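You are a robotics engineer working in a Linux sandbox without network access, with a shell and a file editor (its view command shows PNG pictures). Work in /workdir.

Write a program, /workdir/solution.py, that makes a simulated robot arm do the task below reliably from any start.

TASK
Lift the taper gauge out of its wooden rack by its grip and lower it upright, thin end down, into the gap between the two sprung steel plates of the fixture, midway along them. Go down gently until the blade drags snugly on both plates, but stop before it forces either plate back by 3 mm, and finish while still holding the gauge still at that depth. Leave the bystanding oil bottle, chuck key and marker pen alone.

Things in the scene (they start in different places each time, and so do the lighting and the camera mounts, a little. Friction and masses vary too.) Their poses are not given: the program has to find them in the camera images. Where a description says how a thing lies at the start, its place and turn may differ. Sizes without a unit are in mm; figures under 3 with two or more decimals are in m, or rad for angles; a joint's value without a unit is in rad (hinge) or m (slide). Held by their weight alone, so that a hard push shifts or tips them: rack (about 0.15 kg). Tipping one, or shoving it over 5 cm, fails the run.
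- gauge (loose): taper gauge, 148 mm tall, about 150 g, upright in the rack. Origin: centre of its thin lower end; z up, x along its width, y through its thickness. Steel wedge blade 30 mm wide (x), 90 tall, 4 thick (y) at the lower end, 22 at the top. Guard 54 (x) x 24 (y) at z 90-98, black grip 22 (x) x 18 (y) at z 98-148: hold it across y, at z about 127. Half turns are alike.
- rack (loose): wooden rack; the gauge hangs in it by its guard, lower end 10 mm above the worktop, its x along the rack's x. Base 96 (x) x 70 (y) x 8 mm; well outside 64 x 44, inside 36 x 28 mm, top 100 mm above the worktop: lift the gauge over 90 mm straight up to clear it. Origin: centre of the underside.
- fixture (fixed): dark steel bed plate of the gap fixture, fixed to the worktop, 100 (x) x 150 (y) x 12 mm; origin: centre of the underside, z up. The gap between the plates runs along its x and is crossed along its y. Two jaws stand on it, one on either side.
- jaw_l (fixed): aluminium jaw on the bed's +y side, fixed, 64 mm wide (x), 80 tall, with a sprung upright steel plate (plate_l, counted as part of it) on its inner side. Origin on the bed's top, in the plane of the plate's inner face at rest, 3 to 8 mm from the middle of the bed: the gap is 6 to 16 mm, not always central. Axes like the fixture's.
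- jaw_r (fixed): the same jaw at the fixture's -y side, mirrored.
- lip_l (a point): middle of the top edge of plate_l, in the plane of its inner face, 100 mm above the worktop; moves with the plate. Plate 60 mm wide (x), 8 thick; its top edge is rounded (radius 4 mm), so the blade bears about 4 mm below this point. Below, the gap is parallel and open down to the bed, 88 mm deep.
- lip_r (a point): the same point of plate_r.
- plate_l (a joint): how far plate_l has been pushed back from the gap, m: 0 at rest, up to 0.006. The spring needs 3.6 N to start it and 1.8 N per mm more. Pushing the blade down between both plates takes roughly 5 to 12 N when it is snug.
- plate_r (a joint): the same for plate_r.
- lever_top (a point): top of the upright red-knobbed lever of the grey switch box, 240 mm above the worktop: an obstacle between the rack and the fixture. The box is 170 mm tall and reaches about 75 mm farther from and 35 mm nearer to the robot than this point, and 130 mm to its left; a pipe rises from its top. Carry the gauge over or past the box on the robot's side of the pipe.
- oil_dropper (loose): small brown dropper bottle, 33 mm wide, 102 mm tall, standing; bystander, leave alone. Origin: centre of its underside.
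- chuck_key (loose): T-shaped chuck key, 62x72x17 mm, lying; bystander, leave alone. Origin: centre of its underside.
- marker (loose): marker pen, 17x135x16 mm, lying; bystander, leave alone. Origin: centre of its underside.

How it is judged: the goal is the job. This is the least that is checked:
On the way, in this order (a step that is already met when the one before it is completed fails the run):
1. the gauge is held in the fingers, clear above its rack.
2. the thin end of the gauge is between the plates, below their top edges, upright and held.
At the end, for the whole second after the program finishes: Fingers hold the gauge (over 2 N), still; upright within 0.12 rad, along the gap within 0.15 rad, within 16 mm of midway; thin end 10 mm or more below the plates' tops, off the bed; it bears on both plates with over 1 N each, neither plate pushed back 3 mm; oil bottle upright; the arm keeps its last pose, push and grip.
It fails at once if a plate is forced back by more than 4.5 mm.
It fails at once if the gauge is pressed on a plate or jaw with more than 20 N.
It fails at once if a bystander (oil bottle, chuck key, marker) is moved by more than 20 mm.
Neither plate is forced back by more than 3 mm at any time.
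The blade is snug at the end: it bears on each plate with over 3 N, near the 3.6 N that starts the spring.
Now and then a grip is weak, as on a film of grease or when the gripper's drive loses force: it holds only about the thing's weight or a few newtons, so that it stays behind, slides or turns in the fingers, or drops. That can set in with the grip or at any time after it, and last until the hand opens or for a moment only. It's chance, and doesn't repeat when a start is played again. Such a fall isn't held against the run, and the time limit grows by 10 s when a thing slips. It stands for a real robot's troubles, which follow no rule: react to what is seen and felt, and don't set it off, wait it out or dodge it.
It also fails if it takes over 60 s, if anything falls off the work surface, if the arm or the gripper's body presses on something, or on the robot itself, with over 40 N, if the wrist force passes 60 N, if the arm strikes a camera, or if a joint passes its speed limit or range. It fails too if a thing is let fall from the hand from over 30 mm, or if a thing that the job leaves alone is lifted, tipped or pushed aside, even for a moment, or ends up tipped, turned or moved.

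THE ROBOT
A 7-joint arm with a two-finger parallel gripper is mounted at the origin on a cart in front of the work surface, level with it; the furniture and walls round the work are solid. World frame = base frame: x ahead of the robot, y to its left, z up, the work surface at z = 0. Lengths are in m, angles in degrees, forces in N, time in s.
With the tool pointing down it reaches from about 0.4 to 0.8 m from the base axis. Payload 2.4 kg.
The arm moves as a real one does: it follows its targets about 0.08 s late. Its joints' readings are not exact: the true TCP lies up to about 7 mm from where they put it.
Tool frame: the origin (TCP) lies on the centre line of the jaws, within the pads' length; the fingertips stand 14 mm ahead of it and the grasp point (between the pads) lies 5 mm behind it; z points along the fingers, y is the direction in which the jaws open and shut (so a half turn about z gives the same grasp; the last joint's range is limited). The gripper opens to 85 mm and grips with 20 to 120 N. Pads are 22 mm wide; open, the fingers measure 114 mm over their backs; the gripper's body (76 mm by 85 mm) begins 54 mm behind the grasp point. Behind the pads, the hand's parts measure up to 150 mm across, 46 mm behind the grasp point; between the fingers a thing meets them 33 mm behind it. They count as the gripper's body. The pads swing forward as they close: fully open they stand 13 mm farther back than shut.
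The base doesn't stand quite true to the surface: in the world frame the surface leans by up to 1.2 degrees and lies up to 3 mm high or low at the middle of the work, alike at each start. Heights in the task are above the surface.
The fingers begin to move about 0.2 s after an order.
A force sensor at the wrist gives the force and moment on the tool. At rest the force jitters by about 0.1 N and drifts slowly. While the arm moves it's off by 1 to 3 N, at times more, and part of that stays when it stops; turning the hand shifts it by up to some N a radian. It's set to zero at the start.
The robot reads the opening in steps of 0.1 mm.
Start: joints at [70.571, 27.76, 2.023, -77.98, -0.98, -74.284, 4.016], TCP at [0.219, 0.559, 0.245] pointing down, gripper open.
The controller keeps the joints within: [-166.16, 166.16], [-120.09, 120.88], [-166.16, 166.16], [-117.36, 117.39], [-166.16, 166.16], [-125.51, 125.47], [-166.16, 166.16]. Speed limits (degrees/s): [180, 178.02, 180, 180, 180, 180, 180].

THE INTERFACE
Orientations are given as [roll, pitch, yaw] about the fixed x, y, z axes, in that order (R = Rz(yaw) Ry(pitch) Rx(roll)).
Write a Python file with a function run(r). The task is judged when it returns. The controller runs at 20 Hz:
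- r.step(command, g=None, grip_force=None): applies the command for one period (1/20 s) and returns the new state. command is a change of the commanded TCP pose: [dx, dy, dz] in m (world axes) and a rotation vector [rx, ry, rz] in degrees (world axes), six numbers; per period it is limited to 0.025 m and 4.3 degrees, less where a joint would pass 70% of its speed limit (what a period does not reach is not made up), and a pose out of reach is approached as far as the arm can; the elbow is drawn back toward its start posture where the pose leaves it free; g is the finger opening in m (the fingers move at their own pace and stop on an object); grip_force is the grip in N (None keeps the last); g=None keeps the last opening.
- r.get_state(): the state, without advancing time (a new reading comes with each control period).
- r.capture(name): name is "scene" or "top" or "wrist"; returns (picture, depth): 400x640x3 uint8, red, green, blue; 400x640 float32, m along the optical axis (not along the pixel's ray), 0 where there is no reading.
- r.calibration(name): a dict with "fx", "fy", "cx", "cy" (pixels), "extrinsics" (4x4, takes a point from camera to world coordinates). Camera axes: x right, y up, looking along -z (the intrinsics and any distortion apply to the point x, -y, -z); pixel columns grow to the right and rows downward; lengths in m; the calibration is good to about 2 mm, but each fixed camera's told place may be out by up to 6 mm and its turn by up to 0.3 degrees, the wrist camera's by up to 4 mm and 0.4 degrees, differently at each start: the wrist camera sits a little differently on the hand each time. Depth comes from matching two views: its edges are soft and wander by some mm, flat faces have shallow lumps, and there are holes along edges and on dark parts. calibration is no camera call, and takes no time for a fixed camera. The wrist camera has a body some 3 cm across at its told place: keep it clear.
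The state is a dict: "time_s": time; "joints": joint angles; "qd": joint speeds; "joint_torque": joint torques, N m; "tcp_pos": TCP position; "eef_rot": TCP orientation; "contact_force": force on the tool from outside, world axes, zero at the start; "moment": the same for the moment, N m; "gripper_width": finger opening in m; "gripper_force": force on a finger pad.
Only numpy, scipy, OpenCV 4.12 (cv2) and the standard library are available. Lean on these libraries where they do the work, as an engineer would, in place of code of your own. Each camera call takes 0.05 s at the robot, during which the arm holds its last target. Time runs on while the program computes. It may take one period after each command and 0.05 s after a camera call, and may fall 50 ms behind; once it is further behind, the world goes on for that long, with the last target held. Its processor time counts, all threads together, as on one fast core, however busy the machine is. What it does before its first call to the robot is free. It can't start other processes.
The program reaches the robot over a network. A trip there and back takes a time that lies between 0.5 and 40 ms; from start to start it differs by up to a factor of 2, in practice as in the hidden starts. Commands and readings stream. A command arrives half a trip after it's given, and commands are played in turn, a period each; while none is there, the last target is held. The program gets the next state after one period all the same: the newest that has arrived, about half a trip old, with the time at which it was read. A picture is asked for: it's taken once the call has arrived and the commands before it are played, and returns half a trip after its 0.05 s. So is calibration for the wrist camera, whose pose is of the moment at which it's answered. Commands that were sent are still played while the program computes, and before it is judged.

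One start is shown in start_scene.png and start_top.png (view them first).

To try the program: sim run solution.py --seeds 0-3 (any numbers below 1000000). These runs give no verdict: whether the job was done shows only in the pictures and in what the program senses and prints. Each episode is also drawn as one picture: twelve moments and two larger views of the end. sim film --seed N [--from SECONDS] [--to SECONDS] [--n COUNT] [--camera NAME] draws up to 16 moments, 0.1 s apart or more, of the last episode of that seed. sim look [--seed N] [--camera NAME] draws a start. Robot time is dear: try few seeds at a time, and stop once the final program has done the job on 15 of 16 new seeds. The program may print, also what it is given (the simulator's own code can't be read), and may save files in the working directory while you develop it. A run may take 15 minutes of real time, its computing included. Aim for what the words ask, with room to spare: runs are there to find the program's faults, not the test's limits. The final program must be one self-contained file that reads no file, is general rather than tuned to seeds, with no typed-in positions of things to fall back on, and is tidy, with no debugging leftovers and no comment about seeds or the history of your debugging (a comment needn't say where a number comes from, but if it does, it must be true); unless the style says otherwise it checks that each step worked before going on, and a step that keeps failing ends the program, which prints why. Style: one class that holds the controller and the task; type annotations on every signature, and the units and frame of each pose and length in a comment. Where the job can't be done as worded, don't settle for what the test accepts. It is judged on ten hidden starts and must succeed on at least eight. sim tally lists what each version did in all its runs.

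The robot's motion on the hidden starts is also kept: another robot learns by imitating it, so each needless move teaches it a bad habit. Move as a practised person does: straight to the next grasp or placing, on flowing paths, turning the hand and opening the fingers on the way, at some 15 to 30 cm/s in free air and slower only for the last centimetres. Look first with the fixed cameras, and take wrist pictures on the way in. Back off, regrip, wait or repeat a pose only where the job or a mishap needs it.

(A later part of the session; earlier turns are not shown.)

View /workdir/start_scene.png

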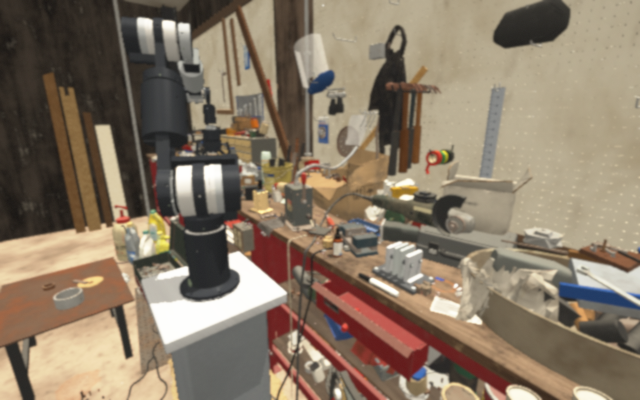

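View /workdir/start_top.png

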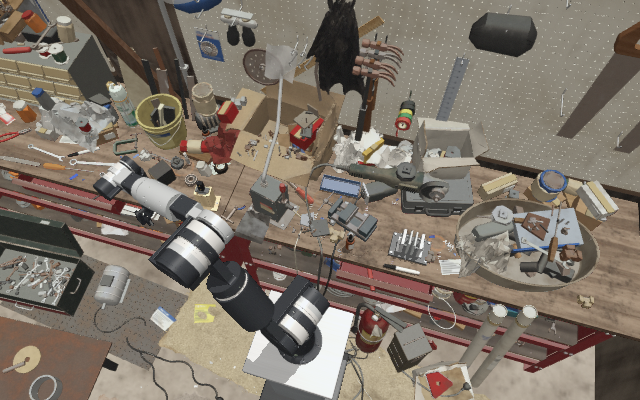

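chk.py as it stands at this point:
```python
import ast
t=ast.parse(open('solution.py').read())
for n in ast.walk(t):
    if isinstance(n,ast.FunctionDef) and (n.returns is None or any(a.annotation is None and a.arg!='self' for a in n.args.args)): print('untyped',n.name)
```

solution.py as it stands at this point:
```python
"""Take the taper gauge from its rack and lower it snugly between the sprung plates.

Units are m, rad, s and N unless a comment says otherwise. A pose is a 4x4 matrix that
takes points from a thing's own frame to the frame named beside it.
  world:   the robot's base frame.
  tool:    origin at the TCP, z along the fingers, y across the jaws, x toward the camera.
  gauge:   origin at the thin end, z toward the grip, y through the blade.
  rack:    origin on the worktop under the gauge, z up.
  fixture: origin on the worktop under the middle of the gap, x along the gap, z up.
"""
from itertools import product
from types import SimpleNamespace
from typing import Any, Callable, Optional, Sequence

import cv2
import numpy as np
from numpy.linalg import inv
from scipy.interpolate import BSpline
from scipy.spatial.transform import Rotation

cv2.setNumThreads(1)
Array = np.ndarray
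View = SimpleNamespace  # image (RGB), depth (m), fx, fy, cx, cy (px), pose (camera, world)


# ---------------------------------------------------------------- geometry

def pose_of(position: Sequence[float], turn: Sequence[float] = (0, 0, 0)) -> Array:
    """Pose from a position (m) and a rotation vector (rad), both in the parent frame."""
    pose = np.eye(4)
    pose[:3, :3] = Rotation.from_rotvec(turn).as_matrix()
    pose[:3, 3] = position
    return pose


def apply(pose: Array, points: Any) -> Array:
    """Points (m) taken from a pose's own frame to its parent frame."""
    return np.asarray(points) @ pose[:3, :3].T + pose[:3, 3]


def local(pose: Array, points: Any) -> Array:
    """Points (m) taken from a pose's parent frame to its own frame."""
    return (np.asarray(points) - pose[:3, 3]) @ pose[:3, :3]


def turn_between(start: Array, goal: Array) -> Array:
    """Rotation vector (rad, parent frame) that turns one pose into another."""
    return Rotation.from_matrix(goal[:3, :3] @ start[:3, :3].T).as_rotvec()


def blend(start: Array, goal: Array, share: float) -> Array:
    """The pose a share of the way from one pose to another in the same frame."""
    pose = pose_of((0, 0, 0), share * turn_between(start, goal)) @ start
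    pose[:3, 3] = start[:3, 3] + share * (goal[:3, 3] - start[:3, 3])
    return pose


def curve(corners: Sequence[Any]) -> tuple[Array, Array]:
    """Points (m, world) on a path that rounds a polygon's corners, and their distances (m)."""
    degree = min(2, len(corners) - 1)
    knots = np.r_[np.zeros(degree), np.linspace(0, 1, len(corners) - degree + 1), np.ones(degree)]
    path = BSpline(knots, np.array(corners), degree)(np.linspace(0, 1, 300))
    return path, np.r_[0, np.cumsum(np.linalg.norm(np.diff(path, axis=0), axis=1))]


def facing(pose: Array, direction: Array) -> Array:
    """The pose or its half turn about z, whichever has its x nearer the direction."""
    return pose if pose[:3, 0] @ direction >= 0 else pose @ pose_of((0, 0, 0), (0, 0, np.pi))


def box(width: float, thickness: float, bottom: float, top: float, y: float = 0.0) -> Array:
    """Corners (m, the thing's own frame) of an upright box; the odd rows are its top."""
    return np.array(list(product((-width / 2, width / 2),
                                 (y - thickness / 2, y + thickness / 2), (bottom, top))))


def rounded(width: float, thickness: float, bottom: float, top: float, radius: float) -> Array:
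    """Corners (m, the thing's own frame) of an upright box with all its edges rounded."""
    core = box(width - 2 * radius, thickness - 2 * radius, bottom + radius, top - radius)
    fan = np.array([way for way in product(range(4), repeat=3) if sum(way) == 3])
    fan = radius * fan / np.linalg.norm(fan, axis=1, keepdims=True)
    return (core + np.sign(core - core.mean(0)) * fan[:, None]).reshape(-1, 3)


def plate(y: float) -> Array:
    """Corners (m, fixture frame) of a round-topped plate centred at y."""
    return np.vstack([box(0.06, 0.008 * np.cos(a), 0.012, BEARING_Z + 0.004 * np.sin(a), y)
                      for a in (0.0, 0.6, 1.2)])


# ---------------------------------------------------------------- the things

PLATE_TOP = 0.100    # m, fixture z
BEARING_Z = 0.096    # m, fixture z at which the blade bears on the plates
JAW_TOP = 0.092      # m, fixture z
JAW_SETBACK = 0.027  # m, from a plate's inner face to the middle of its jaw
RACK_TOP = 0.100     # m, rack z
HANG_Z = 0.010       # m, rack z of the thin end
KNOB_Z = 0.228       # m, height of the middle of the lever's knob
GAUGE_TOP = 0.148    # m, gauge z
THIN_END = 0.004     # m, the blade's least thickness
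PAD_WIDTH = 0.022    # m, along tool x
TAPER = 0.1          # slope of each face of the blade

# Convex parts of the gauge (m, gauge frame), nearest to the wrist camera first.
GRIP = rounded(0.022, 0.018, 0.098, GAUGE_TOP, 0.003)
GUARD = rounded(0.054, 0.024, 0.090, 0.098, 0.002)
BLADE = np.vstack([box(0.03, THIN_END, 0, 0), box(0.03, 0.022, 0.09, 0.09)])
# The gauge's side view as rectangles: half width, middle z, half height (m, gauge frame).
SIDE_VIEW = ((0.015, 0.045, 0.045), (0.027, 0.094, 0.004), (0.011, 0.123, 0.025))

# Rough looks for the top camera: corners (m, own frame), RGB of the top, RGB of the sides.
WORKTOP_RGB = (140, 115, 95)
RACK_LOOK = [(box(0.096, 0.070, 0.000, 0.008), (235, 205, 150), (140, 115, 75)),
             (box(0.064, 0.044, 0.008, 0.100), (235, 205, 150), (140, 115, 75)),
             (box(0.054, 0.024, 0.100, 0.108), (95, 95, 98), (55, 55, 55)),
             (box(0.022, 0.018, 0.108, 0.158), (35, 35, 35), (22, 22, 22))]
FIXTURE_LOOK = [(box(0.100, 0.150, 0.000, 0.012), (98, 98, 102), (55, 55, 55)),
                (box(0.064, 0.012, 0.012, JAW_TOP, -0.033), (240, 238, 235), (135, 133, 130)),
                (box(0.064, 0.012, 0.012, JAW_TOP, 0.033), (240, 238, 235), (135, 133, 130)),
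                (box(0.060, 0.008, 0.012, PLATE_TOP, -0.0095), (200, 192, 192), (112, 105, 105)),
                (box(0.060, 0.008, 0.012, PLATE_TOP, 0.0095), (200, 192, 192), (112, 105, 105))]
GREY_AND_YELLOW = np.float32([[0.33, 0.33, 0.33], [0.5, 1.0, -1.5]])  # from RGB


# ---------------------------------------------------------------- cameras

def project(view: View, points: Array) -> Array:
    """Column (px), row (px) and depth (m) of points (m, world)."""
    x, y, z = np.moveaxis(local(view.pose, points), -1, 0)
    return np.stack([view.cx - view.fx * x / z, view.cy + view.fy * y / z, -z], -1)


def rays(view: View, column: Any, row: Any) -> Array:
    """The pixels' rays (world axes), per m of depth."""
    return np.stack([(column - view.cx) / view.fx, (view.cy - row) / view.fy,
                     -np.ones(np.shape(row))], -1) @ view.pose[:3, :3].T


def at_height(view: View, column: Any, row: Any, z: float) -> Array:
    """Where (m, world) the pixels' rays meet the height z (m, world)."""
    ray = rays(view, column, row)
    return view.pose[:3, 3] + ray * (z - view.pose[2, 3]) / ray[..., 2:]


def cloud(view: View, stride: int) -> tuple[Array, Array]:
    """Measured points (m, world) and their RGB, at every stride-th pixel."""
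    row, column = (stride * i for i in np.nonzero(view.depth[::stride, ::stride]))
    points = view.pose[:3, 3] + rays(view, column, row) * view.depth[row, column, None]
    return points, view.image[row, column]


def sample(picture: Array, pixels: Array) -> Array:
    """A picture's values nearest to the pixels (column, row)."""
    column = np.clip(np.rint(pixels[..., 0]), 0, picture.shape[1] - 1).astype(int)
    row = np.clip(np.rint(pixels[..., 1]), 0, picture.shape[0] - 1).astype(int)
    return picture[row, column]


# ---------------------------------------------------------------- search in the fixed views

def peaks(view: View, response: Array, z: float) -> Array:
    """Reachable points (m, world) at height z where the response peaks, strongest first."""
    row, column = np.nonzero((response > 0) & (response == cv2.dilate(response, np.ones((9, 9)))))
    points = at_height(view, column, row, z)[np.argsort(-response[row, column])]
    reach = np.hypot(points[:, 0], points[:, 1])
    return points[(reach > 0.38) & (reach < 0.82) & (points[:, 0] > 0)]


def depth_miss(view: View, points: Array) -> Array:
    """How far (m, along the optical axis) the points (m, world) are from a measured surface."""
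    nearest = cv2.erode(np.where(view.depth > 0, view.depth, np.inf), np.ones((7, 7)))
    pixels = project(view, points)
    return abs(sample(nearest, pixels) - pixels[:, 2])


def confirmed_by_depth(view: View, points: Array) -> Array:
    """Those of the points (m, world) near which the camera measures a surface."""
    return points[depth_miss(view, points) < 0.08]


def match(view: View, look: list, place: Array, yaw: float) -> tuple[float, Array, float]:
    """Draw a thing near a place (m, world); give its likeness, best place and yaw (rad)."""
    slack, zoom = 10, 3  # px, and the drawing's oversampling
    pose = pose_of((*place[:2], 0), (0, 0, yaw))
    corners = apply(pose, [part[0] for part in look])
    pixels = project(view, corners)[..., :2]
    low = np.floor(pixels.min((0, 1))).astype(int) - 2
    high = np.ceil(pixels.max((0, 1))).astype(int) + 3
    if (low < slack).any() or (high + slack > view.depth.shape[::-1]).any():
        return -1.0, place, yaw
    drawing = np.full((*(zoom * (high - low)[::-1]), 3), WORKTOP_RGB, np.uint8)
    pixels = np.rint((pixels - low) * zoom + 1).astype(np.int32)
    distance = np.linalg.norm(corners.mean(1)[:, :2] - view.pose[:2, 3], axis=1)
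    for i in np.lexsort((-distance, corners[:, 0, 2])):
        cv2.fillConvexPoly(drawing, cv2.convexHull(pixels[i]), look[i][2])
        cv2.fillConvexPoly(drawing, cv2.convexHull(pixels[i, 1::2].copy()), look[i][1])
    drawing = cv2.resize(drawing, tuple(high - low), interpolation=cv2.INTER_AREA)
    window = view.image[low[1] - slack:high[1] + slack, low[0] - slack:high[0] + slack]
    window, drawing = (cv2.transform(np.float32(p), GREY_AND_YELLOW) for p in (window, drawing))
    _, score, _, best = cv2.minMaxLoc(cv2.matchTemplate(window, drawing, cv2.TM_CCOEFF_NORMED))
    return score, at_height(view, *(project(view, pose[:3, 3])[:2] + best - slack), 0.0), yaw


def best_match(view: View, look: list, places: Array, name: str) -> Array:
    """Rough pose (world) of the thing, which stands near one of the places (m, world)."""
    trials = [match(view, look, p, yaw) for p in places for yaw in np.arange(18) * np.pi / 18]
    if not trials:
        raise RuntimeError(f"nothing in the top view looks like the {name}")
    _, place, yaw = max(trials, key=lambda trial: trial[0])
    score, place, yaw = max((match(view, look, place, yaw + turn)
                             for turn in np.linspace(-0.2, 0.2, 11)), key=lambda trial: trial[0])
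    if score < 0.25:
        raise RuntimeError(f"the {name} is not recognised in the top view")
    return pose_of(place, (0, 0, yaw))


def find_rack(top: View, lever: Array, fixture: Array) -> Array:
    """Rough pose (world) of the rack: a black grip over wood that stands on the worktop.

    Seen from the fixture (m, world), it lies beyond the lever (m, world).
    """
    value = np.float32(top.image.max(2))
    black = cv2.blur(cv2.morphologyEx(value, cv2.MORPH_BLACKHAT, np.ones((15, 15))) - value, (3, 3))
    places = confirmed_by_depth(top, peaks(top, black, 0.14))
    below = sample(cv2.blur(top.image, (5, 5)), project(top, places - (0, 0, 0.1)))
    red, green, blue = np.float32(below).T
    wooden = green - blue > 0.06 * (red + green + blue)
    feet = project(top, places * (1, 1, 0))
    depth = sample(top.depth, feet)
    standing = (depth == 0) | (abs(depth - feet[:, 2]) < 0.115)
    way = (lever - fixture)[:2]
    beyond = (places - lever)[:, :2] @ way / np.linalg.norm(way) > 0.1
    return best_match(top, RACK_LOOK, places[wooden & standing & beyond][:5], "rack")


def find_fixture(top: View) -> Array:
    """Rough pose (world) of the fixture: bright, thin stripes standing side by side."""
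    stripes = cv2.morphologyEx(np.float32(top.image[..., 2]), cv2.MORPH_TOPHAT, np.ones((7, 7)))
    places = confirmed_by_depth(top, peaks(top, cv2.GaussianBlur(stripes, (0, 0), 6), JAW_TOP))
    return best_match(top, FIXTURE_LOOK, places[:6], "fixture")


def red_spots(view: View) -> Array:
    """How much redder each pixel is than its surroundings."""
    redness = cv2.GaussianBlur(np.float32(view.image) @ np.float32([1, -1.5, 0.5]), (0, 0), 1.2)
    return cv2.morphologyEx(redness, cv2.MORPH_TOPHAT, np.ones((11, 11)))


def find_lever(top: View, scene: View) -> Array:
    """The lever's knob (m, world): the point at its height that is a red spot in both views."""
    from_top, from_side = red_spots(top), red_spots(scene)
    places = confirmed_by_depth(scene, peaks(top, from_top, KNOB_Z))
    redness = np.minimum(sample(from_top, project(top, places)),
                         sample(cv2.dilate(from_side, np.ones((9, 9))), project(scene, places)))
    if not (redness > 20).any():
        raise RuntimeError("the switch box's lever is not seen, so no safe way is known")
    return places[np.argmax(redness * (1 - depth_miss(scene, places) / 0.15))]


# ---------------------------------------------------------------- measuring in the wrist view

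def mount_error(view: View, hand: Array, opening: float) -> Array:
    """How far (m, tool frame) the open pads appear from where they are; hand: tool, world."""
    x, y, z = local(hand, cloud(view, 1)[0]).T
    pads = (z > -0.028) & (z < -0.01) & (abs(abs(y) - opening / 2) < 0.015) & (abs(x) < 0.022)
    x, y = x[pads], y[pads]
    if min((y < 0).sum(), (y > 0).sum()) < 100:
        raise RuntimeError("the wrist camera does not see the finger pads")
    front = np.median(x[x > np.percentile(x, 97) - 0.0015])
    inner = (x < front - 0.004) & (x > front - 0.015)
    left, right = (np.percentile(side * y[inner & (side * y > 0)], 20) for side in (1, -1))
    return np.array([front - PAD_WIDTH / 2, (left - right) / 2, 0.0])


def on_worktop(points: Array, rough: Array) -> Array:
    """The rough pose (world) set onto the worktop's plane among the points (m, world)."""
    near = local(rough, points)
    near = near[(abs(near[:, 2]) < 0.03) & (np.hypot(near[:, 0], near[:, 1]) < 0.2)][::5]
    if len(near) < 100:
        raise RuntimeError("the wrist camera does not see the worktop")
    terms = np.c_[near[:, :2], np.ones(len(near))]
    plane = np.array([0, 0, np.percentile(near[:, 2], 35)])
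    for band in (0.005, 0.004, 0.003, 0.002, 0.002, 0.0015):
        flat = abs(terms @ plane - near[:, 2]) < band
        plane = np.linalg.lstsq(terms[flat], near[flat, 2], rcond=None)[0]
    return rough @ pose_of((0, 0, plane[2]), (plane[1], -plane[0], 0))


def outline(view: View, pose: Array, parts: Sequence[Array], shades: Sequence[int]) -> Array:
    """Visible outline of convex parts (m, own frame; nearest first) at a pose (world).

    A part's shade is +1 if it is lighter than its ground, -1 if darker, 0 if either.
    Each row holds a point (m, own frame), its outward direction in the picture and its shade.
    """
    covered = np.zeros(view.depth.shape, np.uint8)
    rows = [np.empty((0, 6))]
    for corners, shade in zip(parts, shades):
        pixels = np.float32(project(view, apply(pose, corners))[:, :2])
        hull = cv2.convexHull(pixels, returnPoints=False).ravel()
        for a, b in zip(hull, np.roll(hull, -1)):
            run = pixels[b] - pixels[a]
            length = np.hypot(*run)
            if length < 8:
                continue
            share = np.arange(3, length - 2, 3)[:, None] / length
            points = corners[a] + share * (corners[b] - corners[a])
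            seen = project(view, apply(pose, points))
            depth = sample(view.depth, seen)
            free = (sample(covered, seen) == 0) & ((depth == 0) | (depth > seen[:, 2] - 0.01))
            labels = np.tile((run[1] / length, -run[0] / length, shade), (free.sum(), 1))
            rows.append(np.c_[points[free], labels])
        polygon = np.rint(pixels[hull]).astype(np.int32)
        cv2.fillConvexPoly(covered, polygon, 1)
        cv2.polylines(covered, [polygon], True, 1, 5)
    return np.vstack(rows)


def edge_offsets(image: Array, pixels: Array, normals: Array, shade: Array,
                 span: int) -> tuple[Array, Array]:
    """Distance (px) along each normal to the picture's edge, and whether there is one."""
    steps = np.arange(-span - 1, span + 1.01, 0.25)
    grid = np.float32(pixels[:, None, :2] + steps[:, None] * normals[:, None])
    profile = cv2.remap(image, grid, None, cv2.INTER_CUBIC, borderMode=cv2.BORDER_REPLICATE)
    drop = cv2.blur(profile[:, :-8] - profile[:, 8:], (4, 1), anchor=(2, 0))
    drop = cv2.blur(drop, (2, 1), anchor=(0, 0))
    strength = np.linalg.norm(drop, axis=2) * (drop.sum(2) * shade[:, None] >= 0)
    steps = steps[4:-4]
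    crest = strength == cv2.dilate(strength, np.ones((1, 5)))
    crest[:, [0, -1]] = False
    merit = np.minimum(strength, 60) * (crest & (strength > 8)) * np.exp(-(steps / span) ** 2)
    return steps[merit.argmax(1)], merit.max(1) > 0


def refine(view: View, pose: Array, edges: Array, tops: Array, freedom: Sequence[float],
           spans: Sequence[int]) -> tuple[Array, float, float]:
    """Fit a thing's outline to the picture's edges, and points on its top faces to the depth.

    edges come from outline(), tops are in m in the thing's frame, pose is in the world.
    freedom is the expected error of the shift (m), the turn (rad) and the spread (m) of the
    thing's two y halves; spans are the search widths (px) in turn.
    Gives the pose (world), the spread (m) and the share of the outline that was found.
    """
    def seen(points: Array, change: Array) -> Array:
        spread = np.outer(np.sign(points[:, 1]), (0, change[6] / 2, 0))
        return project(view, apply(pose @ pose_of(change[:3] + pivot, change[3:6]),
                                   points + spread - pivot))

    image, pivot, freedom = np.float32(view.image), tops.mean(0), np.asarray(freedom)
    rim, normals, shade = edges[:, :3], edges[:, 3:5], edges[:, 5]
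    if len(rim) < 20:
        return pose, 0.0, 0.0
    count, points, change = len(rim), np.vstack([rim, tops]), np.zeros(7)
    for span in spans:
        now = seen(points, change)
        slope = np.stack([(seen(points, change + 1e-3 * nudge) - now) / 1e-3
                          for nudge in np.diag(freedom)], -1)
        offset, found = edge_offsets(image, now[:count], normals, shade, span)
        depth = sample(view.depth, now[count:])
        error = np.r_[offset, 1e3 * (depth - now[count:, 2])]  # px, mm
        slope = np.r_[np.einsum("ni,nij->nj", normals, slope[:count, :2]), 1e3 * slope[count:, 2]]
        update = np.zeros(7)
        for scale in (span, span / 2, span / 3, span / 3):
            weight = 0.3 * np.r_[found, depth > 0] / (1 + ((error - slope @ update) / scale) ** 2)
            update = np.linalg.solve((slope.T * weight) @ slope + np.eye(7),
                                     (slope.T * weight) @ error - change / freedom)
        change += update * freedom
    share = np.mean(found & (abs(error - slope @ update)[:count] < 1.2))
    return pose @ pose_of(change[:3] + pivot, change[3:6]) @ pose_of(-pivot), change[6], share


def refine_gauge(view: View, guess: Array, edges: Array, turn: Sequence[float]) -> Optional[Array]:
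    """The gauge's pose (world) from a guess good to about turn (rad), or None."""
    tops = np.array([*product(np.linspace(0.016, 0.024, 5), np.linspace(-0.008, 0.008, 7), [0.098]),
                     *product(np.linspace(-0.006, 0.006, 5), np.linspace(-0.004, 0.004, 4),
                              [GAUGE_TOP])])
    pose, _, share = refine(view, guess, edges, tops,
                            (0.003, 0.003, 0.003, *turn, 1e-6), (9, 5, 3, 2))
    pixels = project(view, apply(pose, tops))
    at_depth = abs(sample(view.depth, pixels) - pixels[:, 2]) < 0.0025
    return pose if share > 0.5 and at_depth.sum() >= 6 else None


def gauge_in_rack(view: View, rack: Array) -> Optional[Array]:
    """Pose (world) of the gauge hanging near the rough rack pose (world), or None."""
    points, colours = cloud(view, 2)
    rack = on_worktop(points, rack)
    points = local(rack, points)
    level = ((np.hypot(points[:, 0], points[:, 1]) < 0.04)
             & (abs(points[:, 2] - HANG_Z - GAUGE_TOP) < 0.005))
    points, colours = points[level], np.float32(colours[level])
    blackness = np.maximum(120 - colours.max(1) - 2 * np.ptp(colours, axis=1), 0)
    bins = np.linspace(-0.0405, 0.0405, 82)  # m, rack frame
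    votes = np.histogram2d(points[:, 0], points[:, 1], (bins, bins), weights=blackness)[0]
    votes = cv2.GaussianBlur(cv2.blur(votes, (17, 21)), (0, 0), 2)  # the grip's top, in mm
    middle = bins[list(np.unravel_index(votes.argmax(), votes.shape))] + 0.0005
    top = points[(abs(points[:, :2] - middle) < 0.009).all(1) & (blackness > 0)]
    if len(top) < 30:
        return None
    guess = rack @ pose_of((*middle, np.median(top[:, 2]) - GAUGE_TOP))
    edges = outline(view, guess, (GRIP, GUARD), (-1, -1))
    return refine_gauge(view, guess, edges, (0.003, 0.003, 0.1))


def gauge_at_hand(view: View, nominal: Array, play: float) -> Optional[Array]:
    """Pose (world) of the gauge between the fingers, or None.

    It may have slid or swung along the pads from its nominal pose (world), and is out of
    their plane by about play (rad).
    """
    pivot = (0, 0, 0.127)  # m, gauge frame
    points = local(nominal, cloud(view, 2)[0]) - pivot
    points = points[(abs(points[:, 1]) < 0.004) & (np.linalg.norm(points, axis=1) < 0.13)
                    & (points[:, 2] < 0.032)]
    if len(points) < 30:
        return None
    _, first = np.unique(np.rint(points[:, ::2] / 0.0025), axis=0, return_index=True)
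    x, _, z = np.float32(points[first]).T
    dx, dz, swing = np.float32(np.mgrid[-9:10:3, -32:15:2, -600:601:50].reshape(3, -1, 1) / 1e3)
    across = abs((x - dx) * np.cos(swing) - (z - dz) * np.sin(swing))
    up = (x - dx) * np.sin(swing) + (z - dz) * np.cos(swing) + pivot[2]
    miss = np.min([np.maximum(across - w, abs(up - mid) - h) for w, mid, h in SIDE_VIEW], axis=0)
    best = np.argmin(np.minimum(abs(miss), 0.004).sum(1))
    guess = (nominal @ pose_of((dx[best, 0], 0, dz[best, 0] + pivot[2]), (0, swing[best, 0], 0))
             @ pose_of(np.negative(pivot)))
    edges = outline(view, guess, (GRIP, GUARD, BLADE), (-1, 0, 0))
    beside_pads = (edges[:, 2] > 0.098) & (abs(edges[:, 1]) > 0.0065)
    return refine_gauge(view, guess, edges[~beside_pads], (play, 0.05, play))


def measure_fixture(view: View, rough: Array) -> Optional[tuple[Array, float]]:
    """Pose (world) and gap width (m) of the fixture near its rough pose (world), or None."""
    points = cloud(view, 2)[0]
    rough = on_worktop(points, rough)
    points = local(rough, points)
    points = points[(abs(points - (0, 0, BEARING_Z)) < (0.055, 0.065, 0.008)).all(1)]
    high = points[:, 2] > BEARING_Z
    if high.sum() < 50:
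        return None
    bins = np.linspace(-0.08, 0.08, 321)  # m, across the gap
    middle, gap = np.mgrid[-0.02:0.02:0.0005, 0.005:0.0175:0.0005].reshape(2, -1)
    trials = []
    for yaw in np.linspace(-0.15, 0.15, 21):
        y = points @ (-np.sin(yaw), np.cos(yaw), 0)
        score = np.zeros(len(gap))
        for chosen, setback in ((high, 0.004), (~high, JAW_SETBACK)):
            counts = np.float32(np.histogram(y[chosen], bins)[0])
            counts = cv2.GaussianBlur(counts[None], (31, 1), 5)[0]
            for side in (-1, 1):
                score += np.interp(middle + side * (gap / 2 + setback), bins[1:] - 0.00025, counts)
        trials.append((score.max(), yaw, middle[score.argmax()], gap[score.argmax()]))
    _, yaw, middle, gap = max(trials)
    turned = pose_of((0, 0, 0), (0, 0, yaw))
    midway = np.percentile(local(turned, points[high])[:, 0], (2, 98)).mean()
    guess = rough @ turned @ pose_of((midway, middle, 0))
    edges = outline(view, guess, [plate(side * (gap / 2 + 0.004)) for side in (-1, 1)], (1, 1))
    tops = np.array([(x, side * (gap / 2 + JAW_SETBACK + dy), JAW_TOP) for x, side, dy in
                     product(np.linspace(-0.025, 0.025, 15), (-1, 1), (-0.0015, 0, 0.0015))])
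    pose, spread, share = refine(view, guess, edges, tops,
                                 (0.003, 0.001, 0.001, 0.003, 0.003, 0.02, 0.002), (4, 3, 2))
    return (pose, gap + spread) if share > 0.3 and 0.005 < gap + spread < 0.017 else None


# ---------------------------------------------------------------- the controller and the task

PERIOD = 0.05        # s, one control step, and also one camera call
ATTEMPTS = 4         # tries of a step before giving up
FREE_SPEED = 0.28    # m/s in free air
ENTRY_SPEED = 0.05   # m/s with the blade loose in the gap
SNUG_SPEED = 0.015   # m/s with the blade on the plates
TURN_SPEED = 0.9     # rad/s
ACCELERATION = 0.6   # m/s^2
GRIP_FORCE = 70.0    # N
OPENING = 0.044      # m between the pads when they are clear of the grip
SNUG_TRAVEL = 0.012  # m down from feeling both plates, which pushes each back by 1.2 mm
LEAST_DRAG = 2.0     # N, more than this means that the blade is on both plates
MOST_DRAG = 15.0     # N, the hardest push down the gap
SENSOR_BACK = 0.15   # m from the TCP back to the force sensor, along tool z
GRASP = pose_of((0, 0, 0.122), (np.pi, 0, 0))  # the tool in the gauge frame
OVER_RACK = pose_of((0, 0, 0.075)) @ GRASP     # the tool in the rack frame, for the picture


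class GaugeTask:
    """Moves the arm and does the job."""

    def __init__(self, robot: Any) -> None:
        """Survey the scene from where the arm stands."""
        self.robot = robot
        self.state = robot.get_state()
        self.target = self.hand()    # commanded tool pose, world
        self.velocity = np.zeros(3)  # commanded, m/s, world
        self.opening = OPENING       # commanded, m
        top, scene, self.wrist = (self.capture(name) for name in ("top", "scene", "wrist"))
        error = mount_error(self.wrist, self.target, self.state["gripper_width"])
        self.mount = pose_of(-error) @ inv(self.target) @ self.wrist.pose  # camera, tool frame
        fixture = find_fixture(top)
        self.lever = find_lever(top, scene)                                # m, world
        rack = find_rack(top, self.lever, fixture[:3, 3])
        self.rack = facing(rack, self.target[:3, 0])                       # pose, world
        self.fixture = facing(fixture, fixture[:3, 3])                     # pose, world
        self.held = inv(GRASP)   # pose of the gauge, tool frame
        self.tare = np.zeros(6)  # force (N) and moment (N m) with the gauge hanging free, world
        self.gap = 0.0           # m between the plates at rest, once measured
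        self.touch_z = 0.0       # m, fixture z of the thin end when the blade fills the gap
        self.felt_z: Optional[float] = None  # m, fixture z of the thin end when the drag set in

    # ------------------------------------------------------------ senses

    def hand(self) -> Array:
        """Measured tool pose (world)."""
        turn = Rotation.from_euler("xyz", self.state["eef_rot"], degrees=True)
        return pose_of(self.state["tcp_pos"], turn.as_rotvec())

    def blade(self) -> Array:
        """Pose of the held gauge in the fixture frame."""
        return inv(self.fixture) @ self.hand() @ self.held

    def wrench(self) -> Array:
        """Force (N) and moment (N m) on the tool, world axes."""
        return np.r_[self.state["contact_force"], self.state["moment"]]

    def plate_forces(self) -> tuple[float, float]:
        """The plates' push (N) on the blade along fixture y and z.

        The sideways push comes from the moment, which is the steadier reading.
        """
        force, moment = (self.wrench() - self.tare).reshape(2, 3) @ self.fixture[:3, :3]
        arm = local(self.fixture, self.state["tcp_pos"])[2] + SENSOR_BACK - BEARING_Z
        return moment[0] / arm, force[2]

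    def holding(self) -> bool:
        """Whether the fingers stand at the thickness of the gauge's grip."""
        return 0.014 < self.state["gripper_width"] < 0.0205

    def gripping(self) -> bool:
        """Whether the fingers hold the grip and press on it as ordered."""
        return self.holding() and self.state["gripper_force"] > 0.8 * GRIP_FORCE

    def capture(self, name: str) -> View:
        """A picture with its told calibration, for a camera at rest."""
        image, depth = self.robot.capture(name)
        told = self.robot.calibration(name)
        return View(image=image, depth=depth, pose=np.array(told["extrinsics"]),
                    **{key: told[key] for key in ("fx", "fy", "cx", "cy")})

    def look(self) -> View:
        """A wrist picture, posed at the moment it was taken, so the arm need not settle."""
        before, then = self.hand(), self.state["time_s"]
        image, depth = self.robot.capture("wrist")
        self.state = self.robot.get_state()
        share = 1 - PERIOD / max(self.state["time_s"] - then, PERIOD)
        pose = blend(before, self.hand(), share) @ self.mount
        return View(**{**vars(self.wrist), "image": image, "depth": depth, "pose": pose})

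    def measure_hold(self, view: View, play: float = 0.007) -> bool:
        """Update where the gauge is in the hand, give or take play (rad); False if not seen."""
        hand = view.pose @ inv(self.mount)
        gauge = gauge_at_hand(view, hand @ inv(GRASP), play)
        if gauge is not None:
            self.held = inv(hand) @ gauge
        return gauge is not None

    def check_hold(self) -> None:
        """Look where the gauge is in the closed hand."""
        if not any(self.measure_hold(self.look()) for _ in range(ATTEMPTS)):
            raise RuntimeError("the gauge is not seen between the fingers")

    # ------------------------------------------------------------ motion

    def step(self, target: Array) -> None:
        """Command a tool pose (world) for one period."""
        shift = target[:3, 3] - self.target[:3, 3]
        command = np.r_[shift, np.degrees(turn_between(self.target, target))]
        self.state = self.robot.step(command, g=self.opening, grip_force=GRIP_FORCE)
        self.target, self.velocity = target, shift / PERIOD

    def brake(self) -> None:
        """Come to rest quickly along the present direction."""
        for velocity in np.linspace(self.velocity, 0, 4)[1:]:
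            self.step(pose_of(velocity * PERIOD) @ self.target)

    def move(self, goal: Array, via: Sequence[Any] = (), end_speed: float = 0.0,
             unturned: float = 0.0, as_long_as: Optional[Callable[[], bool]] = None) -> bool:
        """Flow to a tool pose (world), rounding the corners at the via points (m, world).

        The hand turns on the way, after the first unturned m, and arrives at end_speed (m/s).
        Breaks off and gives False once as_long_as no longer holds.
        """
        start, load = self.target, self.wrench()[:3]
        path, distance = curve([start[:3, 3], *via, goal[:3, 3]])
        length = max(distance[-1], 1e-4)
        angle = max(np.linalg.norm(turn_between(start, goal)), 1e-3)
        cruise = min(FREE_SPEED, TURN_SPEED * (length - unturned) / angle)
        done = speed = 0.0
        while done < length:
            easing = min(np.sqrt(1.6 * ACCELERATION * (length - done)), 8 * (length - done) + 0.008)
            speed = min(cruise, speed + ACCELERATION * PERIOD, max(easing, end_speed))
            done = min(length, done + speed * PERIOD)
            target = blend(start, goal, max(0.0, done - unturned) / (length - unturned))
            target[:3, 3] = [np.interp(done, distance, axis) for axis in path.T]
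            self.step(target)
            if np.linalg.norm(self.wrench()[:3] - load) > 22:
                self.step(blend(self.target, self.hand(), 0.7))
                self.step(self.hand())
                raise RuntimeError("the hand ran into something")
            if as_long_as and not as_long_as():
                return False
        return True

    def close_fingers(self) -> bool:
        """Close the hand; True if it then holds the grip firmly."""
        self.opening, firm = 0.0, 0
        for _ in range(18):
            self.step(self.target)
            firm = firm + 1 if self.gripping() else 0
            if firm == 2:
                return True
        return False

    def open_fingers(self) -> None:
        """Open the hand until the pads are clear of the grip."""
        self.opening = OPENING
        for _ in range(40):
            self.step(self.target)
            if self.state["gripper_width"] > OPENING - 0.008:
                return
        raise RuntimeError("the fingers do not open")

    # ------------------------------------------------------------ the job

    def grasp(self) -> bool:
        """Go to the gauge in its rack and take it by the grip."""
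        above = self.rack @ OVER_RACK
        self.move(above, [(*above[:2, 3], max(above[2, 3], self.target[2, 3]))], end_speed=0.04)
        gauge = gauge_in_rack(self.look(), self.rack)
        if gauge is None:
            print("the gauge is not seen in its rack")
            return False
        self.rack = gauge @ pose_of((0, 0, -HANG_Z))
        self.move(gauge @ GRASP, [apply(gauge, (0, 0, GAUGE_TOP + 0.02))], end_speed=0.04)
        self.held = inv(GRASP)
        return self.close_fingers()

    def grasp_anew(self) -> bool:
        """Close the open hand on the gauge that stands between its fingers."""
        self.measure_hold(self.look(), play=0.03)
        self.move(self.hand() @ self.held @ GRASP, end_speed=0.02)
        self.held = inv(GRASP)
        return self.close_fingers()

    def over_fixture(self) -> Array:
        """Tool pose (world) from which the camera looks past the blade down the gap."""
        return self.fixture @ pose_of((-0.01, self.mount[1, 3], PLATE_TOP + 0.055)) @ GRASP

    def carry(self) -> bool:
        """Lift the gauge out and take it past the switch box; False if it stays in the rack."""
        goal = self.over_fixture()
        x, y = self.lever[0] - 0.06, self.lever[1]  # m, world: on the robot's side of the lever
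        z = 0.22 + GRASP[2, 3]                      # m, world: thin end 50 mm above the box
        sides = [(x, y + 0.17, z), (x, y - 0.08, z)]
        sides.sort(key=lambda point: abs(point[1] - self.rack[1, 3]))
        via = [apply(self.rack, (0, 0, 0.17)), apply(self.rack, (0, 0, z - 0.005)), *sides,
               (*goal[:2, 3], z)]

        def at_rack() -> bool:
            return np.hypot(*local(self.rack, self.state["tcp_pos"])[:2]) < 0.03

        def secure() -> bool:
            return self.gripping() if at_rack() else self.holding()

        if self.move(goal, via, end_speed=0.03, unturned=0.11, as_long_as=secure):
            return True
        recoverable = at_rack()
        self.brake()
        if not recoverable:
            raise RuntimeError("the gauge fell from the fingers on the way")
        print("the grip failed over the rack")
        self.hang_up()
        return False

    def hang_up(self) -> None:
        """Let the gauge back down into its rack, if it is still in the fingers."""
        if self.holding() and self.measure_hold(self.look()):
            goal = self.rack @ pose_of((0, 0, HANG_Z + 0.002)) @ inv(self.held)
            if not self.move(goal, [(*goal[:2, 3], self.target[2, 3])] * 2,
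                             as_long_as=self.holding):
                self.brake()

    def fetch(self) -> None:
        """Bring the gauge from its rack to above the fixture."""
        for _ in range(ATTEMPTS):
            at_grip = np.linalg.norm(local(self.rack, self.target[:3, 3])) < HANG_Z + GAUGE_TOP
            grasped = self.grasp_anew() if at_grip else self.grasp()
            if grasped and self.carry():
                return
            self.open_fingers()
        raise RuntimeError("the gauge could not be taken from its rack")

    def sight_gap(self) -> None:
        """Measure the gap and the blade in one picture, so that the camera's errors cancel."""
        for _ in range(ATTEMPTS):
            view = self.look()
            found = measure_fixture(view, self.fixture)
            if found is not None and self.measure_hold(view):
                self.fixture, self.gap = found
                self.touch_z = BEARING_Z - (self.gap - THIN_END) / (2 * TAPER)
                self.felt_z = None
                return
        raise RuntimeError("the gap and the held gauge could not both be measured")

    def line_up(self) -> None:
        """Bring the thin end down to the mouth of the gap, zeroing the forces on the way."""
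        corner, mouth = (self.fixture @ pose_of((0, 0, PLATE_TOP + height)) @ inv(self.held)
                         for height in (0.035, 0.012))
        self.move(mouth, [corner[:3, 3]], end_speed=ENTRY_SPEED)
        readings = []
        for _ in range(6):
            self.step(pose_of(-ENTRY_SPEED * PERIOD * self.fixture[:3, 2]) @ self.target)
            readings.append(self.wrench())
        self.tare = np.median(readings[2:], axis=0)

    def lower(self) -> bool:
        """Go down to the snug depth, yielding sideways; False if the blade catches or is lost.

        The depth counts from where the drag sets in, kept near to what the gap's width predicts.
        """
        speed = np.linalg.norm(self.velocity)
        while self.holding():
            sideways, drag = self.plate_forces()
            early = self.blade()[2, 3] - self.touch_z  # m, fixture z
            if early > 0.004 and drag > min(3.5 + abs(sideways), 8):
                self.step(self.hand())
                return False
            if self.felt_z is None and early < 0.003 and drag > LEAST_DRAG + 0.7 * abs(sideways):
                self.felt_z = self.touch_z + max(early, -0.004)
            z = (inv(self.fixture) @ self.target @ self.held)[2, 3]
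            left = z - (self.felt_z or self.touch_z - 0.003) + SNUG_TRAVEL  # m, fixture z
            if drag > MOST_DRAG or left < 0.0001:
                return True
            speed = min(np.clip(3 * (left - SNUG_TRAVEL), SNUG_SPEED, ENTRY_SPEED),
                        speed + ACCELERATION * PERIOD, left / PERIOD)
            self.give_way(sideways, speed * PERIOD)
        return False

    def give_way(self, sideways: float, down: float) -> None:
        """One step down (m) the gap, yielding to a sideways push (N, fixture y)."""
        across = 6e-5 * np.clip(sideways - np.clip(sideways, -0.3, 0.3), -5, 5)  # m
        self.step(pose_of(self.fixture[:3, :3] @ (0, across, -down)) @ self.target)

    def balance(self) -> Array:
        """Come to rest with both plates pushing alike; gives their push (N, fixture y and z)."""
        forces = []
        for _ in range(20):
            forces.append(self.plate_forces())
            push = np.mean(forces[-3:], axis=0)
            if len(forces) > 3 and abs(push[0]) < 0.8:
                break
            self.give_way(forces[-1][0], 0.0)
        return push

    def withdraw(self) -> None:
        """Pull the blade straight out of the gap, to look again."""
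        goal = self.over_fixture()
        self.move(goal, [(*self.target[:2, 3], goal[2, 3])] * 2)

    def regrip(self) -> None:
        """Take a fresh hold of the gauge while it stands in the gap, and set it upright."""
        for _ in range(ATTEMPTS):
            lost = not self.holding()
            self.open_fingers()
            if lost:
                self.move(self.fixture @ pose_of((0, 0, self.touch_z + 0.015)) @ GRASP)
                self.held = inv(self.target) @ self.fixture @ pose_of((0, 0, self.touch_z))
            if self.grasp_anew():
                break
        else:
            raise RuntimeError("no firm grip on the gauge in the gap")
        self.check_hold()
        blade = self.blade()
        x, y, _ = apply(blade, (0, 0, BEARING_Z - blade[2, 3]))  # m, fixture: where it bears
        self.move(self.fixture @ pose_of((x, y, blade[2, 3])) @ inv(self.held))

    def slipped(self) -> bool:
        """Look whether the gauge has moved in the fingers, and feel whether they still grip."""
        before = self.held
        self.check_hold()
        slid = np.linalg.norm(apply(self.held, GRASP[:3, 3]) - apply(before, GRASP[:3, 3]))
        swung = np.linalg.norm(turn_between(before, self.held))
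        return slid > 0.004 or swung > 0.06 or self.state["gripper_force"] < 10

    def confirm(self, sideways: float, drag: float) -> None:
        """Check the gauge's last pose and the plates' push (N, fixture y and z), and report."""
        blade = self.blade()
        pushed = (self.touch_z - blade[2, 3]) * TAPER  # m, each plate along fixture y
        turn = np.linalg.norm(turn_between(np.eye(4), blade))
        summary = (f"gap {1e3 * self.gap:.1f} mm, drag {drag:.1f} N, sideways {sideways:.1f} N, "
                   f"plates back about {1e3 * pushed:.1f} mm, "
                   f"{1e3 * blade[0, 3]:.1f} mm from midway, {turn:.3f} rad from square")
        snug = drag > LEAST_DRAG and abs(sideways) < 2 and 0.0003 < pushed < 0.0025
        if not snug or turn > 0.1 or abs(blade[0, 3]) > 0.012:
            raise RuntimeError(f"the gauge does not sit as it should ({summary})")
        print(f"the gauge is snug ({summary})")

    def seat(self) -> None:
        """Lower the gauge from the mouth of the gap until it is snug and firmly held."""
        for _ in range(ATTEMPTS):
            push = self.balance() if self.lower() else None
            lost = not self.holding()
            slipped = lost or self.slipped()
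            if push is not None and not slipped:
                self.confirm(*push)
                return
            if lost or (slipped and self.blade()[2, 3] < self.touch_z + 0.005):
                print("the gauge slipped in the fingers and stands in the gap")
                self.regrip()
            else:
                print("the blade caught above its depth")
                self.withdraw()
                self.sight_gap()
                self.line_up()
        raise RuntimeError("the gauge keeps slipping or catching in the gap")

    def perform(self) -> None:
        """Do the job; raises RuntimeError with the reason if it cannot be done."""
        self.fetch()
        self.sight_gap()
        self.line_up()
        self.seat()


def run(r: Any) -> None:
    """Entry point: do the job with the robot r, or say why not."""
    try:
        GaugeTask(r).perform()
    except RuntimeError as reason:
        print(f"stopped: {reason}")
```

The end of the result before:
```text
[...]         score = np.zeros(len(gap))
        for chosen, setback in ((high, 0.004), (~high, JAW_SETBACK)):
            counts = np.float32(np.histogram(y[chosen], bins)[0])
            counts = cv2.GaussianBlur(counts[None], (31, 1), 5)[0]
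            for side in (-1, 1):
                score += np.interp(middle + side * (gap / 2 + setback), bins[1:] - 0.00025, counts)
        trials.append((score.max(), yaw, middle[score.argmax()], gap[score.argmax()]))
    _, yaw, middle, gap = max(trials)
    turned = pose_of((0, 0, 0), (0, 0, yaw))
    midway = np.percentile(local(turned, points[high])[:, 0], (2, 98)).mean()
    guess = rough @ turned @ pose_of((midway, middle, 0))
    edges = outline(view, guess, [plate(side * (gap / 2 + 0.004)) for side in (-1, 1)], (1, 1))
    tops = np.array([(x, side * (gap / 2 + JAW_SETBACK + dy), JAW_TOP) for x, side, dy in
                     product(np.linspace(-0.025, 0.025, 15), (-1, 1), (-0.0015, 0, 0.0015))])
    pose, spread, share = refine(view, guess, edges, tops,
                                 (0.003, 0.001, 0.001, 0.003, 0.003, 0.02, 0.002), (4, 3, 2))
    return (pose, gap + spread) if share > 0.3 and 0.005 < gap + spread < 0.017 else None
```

```bash
cd /workdir; python3 - <<'E'
def edit(f,pairs):
    s=open(f).read()
    for a,b in pairs:
        assert s.count(a)==1,(a,s.count(a));s=s.replace(a,b)
    open(f,'w').write(s)
def pre(a,c,n=4): return (' '*n+a,' '*n+'# '+c+'\n'+' '*n+a)
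edit('per.py',[("RACK_TOP = 0.100     # m, rack z\n",""),
("m, height of the middle","m, world z of the middle"),("m, from a plate's inner","m along fixture y, from a plate's inner"),("m, the blade's least thickness","m along gauge y, the blade's least thickness"),
("(0.055, 0.065, 0.008)).all(1)]","(0.062, 0.068, 0.008)).all(1)]"),("np.mgrid[-0.02:0.02:0.0005","np.mgrid[-0.027:0.027:0.0005"),
("    points = local(rough, points)\n","    points = local(rough, points)  # m, rough fixture frame\n"),
("    points = local(rack, points)\n","    points = local(rack, points)  # m, rack frame\n"),
("    near = local(rough, points)\n","    near = local(rough, points)  # m, the rough pose's frame\n"),
("cloud(view, 1)[0]).T","cloud(view, 1)[0]).T  # m, tool frame"),
("reach = np.hypot(points[:, 0], points[:, 1])","reach = np.hypot(points[:, 0], points[:, 1])  # m from the world's z axis"),
("321)  # m, across the gap","321)  # m, fixture y"),
pre("bins = np.linspace(-0.08","The tops of the plates and jaws in depth give a first guess; the plates' edges refine it."),
pre("dx, dz, swing =","Try slides (m, gauge x and z) and swings (rad) of the side view against the depth."),
("def match(view: View, look: list,","def match(view: View, look: Look,"),("def best_match(view: View, look: list,","def best_match(view: View, look: Look,"),
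("View = SimpleNamespace","Look = Sequence[tuple[Array, Sequence[int], Sequence[int]]]  # boxes with their two colours\nView = SimpleNamespace")])
edit('ctl.py',[("- load) > 22:","- load) > BUMP_FORCE:"),("SENSOR_BACK = 0.15 ","BUMP_FORCE = 22.0    # N, a change of force that ends a free move\nSENSOR_BACK = 0.15 "),
('["gripper_width"] < 0.0205','["gripper_width"] < 0.0205  # m, tool y'),
("length = max(distance[-1], 1e-4)","length = max(distance[-1], 1e-4)  # m along the path"),
pre("via = [apply(self.rack","Straight up along rack z (m) until the blade is clear, then across and down.",8),
("for height in (0.035, 0.012))","for height in (0.035, 0.012))  # tool poses, world; m above the plates"),
("above = self.rack @ OVER_RACK","above = self.rack @ OVER_RACK  # tool pose, world"),
("HANG_Z + 0.002)) @ inv(self.held)","HANG_Z + 0.002)) @ inv(self.held)  # tool, world"),
("+ SENSOR_BACK - BEARING_Z","+ SENSOR_BACK - BEARING_Z  # m"),("-5, 5)  # m","-5, 5)  # m, fixture y"),
("            if lost:\n","            if lost:  # it has dropped until it fills the gap, so follow it down\n"),
("        return slid > 0.004 or swung > 0.06 or self.state[\"gripper_force\"] < 10","        return slid > 0.004 or swung > 0.06 or self.state[\"gripper_force\"] < 10  # m, rad, N")])
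E
cat per.py ctl.py > solution.py; python3 chk.py; awk 'length>100' solution.py; sim run solution.py --seeds 1000-1007 | grep -v printed: | sed 's/(forces smoothed.*limit)//'
```

```text
seed 1000: ran (11.99 s, 0.19 s of it while the program computed)
  peaks : {'wrist_N': 5.56, 'joint_speed': 0.34}
    the gauge is snug (gap 13.6 mm, drag 6.1 N, sideways -0.4 N, plates back about 1.6 mm, 0.1 mm from midway, 0.001 rad from square)
seed 1001: ran (11.79 s, 0.19 s of it while the program computed)
  peaks : {'wrist_N': 6.15, 'joint_speed': 0.31}
    the gauge is snug (gap 7.7 mm, drag 7.4 N, sideways 0.3 N, plates back about 1.4 mm, 0.3 mm from midway, 0.002 rad from square)
seed 1002: ran (12.03 s, 0.19 s of it while the program computed)
  peaks : {'wrist_N': 6.73, 'joint_speed': 0.33}
    the gauge is snug (gap 10.7 mm, drag 8.1 N, sideways -0.5 N, plates back about 1.4 mm, 0.4 mm from midway, 0.002 rad from square)
seed 1003: ran (12.07 s, 0.21 s of it while the program computed)
  peaks : {'wrist_N': 6.35, 'joint_speed': 0.29}
    the gauge is not seen in its rack
    the gauge is snug (gap 10.9 mm, drag 7.2 N, sideways -0.6 N, plates back about 1.2 mm, 0.2 mm from midway, 0.001 rad from square)
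seed 1004: ran (12.32 s, 0.17 s of it while the program computed)
  peaks : {'wrist_N': 7.41, 'joint_speed': 0.31}
    the gauge is snug (gap 14.7 mm, drag 8.3 N, sideways -0.2 N, plates back about 1.3 mm, 0.2 mm from midway, 0.004 rad from square)
seed 1005: ran (11.79 s, 0.18 s of it while the program computed)
  peaks : {'wrist_N': 6.18, 'joint_speed': 0.31}
    the gauge is snug (gap 8.8 mm, drag 7.5 N, sideways -0.4 N, plates back about 1.5 mm, 0.7 mm from midway, 0.004 rad from square)
seed 1006: ran (4.27 s, 0.17 s of it while the program computed)
  peaks : {'wrist_N': 0.93, 'joint_speed': 0.19}
    the gauge is not seen in its rack
    the gauge is not seen in its rack
    the gauge is not seen in its rack
    the gauge is not seen in its rack
    stopped: the gauge could not be taken from its rack
seed 1007: ran (11.62 s, 0.18 s of it while the program computed)
  peaks : {'wrist_N': 6.61, 'joint_speed': 0.3}
    the gauge is snug (gap 6.7 mm, drag 7.9 N, sideways -0.4 N, plates back about 1.4 mm, 0.8 mm from midway, 0.004 rad from square)
seed 1000 drawn, picture: /workdir/pics/film_66_1000.png
seed 1001 drawn, picture: /workdir/pics/film_66_1001.png
seed 1002 drawn, picture: /workdir/pics/film_66_1002.png
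seed 1003 drawn, picture: /workdir/pics/film_66_1003.png
seed 1004 drawn, picture: /workdir/pics/film_66_1004.png
seed 1005 drawn, picture: /workdir/pics/film_66_1005.png
seed 1006 drawn, picture: /workdir/pics/film_66_1006.png
seed 1007 drawn, picture: /workdir/pics/film_66_1007.png
8 run
```

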